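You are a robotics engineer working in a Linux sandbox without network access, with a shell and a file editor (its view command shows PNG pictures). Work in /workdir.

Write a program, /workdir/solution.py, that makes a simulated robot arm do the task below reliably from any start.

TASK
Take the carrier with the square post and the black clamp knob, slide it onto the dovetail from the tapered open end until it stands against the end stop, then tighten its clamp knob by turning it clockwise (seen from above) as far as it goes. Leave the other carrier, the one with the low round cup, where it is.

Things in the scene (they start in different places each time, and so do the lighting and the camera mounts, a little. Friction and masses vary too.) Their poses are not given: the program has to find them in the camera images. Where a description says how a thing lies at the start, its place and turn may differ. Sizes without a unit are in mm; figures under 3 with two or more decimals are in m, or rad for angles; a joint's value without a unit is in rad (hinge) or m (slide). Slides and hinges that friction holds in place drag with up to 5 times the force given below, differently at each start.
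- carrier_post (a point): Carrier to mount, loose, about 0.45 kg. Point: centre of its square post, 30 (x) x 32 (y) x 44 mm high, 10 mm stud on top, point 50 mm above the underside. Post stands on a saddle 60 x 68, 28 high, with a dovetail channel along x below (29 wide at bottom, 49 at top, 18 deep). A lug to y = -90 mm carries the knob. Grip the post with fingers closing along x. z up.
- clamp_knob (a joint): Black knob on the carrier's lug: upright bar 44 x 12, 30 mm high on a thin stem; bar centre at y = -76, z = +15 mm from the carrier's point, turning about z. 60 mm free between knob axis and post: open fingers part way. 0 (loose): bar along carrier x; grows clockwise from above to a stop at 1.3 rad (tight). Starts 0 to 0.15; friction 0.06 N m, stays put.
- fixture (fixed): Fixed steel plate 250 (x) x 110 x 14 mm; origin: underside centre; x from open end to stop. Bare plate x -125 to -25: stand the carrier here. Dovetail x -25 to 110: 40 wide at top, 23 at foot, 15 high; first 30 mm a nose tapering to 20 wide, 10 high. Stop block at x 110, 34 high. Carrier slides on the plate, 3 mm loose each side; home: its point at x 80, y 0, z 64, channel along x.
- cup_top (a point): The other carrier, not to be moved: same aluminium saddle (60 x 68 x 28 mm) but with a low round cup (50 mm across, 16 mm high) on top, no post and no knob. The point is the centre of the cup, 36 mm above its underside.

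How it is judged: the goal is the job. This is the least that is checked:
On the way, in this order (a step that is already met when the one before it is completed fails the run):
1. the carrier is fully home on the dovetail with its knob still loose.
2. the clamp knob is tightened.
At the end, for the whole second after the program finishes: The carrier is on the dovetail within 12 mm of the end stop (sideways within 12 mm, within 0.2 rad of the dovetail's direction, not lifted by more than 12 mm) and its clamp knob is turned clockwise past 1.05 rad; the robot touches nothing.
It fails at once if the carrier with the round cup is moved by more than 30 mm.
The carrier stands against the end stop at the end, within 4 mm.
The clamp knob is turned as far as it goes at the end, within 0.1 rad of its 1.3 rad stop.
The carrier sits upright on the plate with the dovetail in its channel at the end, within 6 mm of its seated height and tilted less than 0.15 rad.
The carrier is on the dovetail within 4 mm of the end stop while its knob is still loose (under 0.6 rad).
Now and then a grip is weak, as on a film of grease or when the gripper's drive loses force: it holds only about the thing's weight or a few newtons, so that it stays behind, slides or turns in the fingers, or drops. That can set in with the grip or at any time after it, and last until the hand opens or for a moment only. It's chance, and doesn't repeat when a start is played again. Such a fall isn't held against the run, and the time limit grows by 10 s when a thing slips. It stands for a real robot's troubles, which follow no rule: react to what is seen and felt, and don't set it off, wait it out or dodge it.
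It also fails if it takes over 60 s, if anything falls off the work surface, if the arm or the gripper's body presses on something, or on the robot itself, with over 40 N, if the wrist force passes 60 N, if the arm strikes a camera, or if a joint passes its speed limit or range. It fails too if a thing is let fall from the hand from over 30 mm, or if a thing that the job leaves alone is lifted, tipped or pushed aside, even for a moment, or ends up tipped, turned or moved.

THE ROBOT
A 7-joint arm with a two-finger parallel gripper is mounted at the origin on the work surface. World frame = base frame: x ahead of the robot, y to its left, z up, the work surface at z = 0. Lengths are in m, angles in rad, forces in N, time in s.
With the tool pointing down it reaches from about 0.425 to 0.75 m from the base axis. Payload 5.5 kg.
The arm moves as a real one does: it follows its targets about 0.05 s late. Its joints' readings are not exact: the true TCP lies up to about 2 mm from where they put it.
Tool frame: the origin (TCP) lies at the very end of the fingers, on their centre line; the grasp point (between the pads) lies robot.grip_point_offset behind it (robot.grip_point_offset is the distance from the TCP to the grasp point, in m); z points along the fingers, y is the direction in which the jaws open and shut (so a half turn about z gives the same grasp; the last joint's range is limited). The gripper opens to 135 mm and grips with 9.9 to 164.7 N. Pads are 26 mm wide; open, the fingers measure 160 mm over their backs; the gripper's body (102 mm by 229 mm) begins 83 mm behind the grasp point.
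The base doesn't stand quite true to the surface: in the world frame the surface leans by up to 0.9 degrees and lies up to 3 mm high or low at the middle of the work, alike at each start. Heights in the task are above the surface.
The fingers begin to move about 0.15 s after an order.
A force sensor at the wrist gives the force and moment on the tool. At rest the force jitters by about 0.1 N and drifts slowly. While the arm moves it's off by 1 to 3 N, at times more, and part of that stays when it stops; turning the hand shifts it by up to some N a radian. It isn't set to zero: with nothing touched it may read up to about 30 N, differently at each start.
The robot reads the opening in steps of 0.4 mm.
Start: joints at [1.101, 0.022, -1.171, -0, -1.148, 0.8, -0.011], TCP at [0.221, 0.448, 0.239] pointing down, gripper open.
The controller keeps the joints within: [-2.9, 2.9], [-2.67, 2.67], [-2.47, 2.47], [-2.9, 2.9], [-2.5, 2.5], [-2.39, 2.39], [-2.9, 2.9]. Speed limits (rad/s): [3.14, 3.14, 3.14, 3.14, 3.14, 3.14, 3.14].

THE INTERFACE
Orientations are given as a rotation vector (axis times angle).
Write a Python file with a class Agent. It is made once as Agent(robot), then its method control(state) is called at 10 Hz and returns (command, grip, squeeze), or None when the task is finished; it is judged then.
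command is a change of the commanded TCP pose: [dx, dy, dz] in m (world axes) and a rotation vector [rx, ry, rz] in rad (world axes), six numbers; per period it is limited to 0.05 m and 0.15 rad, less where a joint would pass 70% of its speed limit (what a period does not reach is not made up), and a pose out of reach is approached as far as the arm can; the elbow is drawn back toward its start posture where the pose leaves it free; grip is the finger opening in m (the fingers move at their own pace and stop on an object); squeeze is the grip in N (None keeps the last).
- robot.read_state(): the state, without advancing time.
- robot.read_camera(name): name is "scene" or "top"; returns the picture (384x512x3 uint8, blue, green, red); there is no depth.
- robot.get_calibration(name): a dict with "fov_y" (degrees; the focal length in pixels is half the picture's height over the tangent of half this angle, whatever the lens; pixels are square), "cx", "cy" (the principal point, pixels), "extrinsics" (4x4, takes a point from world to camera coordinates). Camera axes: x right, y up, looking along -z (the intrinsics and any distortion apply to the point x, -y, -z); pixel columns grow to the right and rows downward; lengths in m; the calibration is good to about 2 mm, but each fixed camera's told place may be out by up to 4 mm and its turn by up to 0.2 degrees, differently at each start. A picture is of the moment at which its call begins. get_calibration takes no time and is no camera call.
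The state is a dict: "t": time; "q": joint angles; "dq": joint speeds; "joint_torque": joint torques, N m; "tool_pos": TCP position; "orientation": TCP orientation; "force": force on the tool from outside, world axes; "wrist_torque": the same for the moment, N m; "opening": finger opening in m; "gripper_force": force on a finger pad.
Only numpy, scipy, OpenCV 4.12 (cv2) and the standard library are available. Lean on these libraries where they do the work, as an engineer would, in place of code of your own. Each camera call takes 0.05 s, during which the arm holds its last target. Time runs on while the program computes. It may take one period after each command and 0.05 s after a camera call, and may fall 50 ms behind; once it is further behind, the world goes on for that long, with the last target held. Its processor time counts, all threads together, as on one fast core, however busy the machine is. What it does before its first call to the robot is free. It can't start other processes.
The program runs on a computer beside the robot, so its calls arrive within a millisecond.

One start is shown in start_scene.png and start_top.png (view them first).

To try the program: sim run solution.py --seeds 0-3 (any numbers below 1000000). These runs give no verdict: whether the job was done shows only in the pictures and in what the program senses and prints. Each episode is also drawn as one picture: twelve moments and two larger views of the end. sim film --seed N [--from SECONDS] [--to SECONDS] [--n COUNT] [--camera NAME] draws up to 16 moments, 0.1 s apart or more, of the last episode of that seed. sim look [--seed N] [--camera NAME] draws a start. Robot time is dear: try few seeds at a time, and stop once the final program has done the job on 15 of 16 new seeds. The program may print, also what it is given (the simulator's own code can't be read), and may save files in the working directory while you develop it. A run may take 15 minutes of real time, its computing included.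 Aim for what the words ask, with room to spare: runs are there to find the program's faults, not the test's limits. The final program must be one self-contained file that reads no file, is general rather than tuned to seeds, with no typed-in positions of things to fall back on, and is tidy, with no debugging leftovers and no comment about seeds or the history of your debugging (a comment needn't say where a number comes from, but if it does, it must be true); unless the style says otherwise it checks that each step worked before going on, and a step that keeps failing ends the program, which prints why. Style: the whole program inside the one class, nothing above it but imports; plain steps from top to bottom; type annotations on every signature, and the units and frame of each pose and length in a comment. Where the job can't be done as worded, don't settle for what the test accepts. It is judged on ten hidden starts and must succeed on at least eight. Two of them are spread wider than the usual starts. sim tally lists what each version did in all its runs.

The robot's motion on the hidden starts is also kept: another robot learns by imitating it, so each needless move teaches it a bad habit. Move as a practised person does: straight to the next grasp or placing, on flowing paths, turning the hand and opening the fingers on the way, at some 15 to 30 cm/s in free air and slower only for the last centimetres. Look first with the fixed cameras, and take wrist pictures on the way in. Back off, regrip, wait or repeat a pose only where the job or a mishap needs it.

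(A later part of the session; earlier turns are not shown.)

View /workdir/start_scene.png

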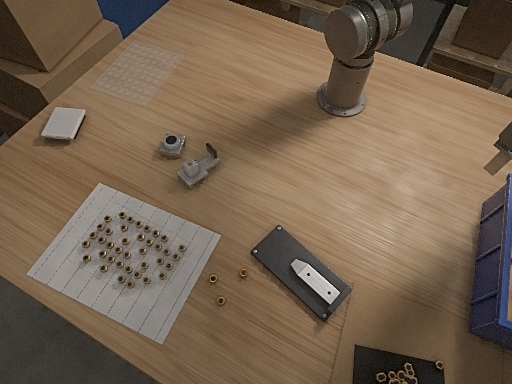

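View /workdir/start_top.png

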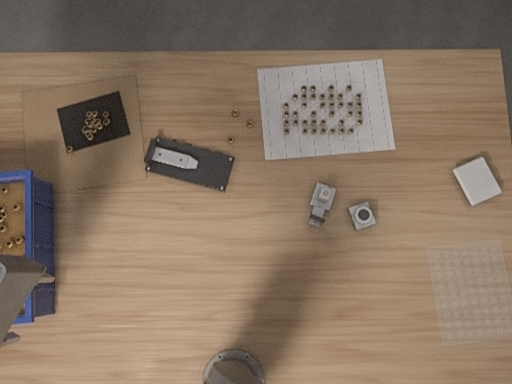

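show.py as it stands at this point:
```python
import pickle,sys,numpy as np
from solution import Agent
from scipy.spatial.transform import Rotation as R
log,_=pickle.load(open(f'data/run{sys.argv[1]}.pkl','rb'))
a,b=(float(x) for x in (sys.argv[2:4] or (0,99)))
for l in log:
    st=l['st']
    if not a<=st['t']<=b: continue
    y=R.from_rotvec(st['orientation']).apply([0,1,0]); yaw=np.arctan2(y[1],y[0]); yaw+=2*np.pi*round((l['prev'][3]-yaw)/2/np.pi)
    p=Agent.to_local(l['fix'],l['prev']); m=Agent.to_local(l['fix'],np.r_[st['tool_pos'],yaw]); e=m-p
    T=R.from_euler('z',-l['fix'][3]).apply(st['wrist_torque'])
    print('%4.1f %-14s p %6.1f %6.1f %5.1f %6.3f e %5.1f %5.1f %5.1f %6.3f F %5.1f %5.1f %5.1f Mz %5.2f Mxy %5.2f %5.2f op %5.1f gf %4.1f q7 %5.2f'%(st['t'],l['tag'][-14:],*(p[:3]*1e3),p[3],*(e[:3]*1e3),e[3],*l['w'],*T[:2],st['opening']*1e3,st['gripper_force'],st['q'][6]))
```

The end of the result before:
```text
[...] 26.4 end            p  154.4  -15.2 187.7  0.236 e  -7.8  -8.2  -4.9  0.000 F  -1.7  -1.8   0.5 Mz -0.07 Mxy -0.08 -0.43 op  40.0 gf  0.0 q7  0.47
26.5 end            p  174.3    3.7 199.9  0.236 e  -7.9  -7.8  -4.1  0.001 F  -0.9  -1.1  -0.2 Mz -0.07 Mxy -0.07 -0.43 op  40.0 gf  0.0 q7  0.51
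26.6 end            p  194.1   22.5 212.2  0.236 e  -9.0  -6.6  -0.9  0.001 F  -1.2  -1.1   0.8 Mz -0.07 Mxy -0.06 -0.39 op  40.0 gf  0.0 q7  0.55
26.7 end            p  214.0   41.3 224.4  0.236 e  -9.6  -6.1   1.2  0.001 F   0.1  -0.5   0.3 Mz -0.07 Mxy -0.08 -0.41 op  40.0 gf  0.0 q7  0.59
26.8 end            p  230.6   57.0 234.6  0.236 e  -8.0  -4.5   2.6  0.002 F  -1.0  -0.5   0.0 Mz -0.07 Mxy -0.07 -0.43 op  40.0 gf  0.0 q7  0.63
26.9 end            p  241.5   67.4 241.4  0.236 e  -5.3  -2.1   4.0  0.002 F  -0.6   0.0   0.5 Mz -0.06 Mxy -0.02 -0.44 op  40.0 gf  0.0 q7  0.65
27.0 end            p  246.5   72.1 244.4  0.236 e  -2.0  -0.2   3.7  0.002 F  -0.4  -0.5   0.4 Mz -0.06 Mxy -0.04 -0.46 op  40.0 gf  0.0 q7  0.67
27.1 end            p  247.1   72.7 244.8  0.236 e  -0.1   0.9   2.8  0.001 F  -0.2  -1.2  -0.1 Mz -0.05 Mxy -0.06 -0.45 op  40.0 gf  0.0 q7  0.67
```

```bash
cd /workdir; python3 show.py 0 10.2 14.6 | cut -c1-125
```

View /workdir/pics/film_22_0.png

```text
10.3 down           p  -72.0   -0.0  61.8  0.000 e   0.4  -0.2   1.1 -0.000 F  -1.1  -0.0   7.3 Mz  0.03 Mxy  0.21 -0.02 op  
10.4 down           p  -72.0   -0.0  61.1  0.000 e   0.5  -0.3   1.7 -0.000 F  -2.4  -0.3  14.8 Mz  0.06 Mxy  0.36  0.36 op  
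10.5 down           p  -72.0   -0.0  61.1  0.000 e   0.5  -0.4   1.7 -0.000 F  -2.6   0.3  16.2 Mz  0.07 Mxy  0.57  0.41 op  
10.6 down           p  -72.0   -0.0  61.1  0.000 e   0.5  -0.4   1.7 -0.000 F  -2.5   0.4  16.2 Mz  0.07 Mxy  0.57  0.41 op  
10.7 up             p  -72.0   -0.0  61.1  0.000 e   0.5  -0.3   1.7 -0.000 F  -2.4   0.4  16.2 Mz  0.08 Mxy  0.57  0.41 op  
10.8 up             p  -72.0   -0.0  61.4  0.000 e   0.5  -0.4   1.4 -0.000 F  -2.4   0.3  16.2 Mz  0.07 Mxy  0.57  0.41 op  
10.9 up             p  -72.0   -0.0  61.7  0.000 e   0.5  -0.4   1.1 -0.000 F  -2.4   0.3  16.2 Mz  0.07 Mxy  0.57  0.41 op  
11.0 up             p  -72.0   -0.0  62.0  0.000 e   0.5  -0.3   0.8 -0.000 F  -2.6   0.3  16.2 Mz  0.07 Mxy  0.57  0.42 op  
11.1 up             p  -72.0   -0.0  62.3  0.000 e   0.5  -0.3   0.5 -0.000 F  -2.4   0.5  16.1 Mz  0.07 Mxy  0.57  0.41 op  
11.2 up             p  -72.0   -0.0  62.6  0.000 e   0.5  -0.3   0.2 -0.000 F  -2.6   0.4  16.1 Mz  0.07 Mxy  0.58  0.41 op  
11.3 up             p  -72.0   -0.0  62.9  0.000 e   0.5  -0.3  -0.1 -0.000 F  -2.5   0.5  16.1 Mz  0.08 Mxy  0.57  0.42 op  
11.4 up             p  -72.0   -0.0  63.2  0.000 e   0.5  -0.4  -0.4 -0.000 F  -2.6   0.4  16.0 Mz  0.07 Mxy  0.57  0.42 op  
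11.5 up             p  -72.0   -0.0  63.5  0.000 e   0.5  -0.3  -0.7 -0.000 F  -2.5   0.3  16.1 Mz  0.07 Mxy  0.58  0.42 op  
11.6 up             p  -72.0   -0.0  63.8  0.000 e   0.5  -0.4  -1.0 -0.000 F  -2.5   0.4  16.2 Mz  0.07 Mxy  0.57  0.42 op  
11.7 up             p  -72.0   -0.0  64.1  0.000 e   0.5  -0.3  -1.3 -0.000 F  -2.6   0.4  16.1 Mz  0.08 Mxy  0.58  0.41 op  
11.8 up             p  -72.0   -0.0  64.4  0.000 e   0.5  -0.3  -1.6 -0.000 F  -2.4   0.3  16.2 Mz  0.07 Mxy  0.58  0.41 op  
11.9 up             p  -72.0   -0.0  64.7  0.000 e   0.5  -0.4  -1.9 -0.000 F  -2.5   0.4  16.1 Mz  0.07 Mxy  0.57  0.41 op  
12.0 up             p  -72.0   -0.0  65.0  0.000 e   0.5  -0.3  -2.2 -0.000 F  -2.6   0.3  16.1 Mz  0.07 Mxy  0.57  0.42 op  
12.1 up             p  -72.0   -0.0  65.3  0.000 e   0.5  -0.4  -2.5 -0.000 F  -2.4   0.4  16.1 Mz  0.08 Mxy  0.57  0.41 op  
12.2 up             p  -72.0   -0.0  65.6  0.000 e   0.5  -0.4  -2.8 -0.000 F  -2.5   0.3  16.1 Mz  0.07 Mxy  0.57  0.42 op  
12.3 up             p  -72.0   -0.0  65.9  0.000 e   0.5  -0.3  -3.1 -0.000 F  -2.5   0.3  16.1 Mz  0.07 Mxy  0.57  0.41 op  
12.4 up             p  -72.0   -0.0  66.2  0.000 e   0.5  -0.4  -3.4 -0.000 F  -2.4   0.4  16.0 Mz  0.08 Mxy  0.57  0.41 op  
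12.5 up             p  -72.0   -0.0  66.5  0.000 e   0.5  -0.4  -3.7 -0.000 F  -2.4   0.4  16.2 Mz  0.08 Mxy  0.57  0.41 op  
12.6 up             p  -72.0   -0.0  66.8  0.000 e   0.5  -0.4  -4.0 -0.000 F  -2.5   0.3  16.2 Mz  0.07 Mxy  0.57  0.41 op  
12.7 up             p  -72.0   -0.0  67.1  0.000 e   0.5  -0.3  -4.3 -0.000 F  -2.4   0.3  16.1 Mz  0.07 Mxy  0.58  0.42 op  
12.8 up             p  -72.0   -0.0  67.4  0.000 e   0.5  -0.4  -4.6 -0.000 F  -2.4   0.4  16.1 Mz  0.08 Mxy  0.57  0.41 op  
12.9 up             p  -72.0   -0.0  67.7  0.000 e   0.5  -0.4  -4.9 -0.000 F  -2.3   0.4  16.2 Mz  0.07 Mxy  0.57  0.41 op  
13.0 up             p  -72.0   -0.0  68.0  0.000 e   0.5  -0.4  -5.2 -0.000 F  -1.6   1.7  12.2 Mz  0.04 Mxy  0.85  0.14 op  
13.1 up             p  -72.0   -0.0  68.3  0.000 e   0.6  -0.4  -5.4 -0.000 F   0.0   1.1   8.3 Mz -0.00 Mxy  0.61 -0.25 op  
13.2 slide          p  -72.0   -0.0  68.6  0.000 e   0.7  -0.7  -5.1 -0.000 F   0.3   0.0   0.1 Mz -0.00 Mxy -0.04 -0.42 op  
13.3 slide          p  -68.0   -0.0  68.5  0.000 e  -1.5  -0.3  -2.5  0.001 F  -0.4   0.5  -0.8 Mz -0.01 Mxy -0.00 -0.35 op  
13.4 slide          p  -64.0   -0.0  68.4  0.000 e  -1.3  -0.5   0.2  0.000 F   0.6   0.0   0.3 Mz -0.01 Mxy -0.07 -0.45 op  
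13.5 slide          p  -60.0    0.0  68.3  0.000 e  -1.6   0.5   0.7  0.000 F   0.3   0.7   0.2 Mz -0.00 Mxy -0.02 -0.42 op  
13.6 slide          p  -56.0    0.0  68.3  0.000 e  -1.7   0.8   0.6  0.000 F  -0.0   0.2  -0.3 Mz -0.00 Mxy -0.01 -0.39 op  
13.7 slide          p  -52.0    0.0  68.2  0.000 e  -1.4   0.2   0.7  0.000 F   0.2  -0.1   0.0 Mz -0.01 Mxy -0.06 -0.42 op  
13.8 slide          p  -48.0    0.0  68.1  0.000 e  -1.4   0.1   0.6  0.000 F   0.2  -0.1   0.2 Mz -0.01 Mxy -0.04 -0.42 op  
13.9 slide          p  -44.0    0.0  68.0  0.000 e  -1.3   0.1   0.6  0.000 F   0.6   0.6   0.1 Mz -0.01 Mxy -0.02 -0.43 op  
14.0 slide          p  -40.0    0.0  68.0  0.000 e  -1.3   0.0   0.6  0.000 F   0.1   1.0   0.9 Mz -0.01 Mxy -0.01 -0.42 op  
14.1 slide          p  -36.0    0.0  67.9  0.000 e  -1.3  -0.0   0.5  0.000 F   0.5   0.2   0.2 Mz -0.01 Mxy -0.04 -0.42 op  
14.2 slide          p  -32.0    0.0  67.8  0.000 e  -1.3  -0.0   0.6 -0.000 F   0.4   0.3   0.2 Mz -0.01 Mxy -0.03 -0.41 op  
14.3 slide          p  -28.0    0.0  67.8  0.000 e  -1.4   0.1   0.5  0.000 F  -0.3   1.0  -0.5 Mz  0.03 Mxy  0.22 -0.28 op  
14.4 slide          p  -24.0    0.0  67.7  0.000 e  -1.7   0.6   0.3  0.000 F  -2.6   1.2  -0.6 Mz  0.05 Mxy  0.30  0.16 op  
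14.5 slide          p  -20.0    0.0  67.6  0.000 e  -1.6   0.6   0.3  0.000 F  -0.3   1.9  -1.2 Mz  0.06 Mxy  0.54 -0.27 op  
14.6 slide          p  -16.0    0.0  67.4  0.000 e  -1.6   0.5   0.3  0.000 F  -0.5   2.5  -1.2 Mz  0.07 Mxy  0.65 -0.24 op
```

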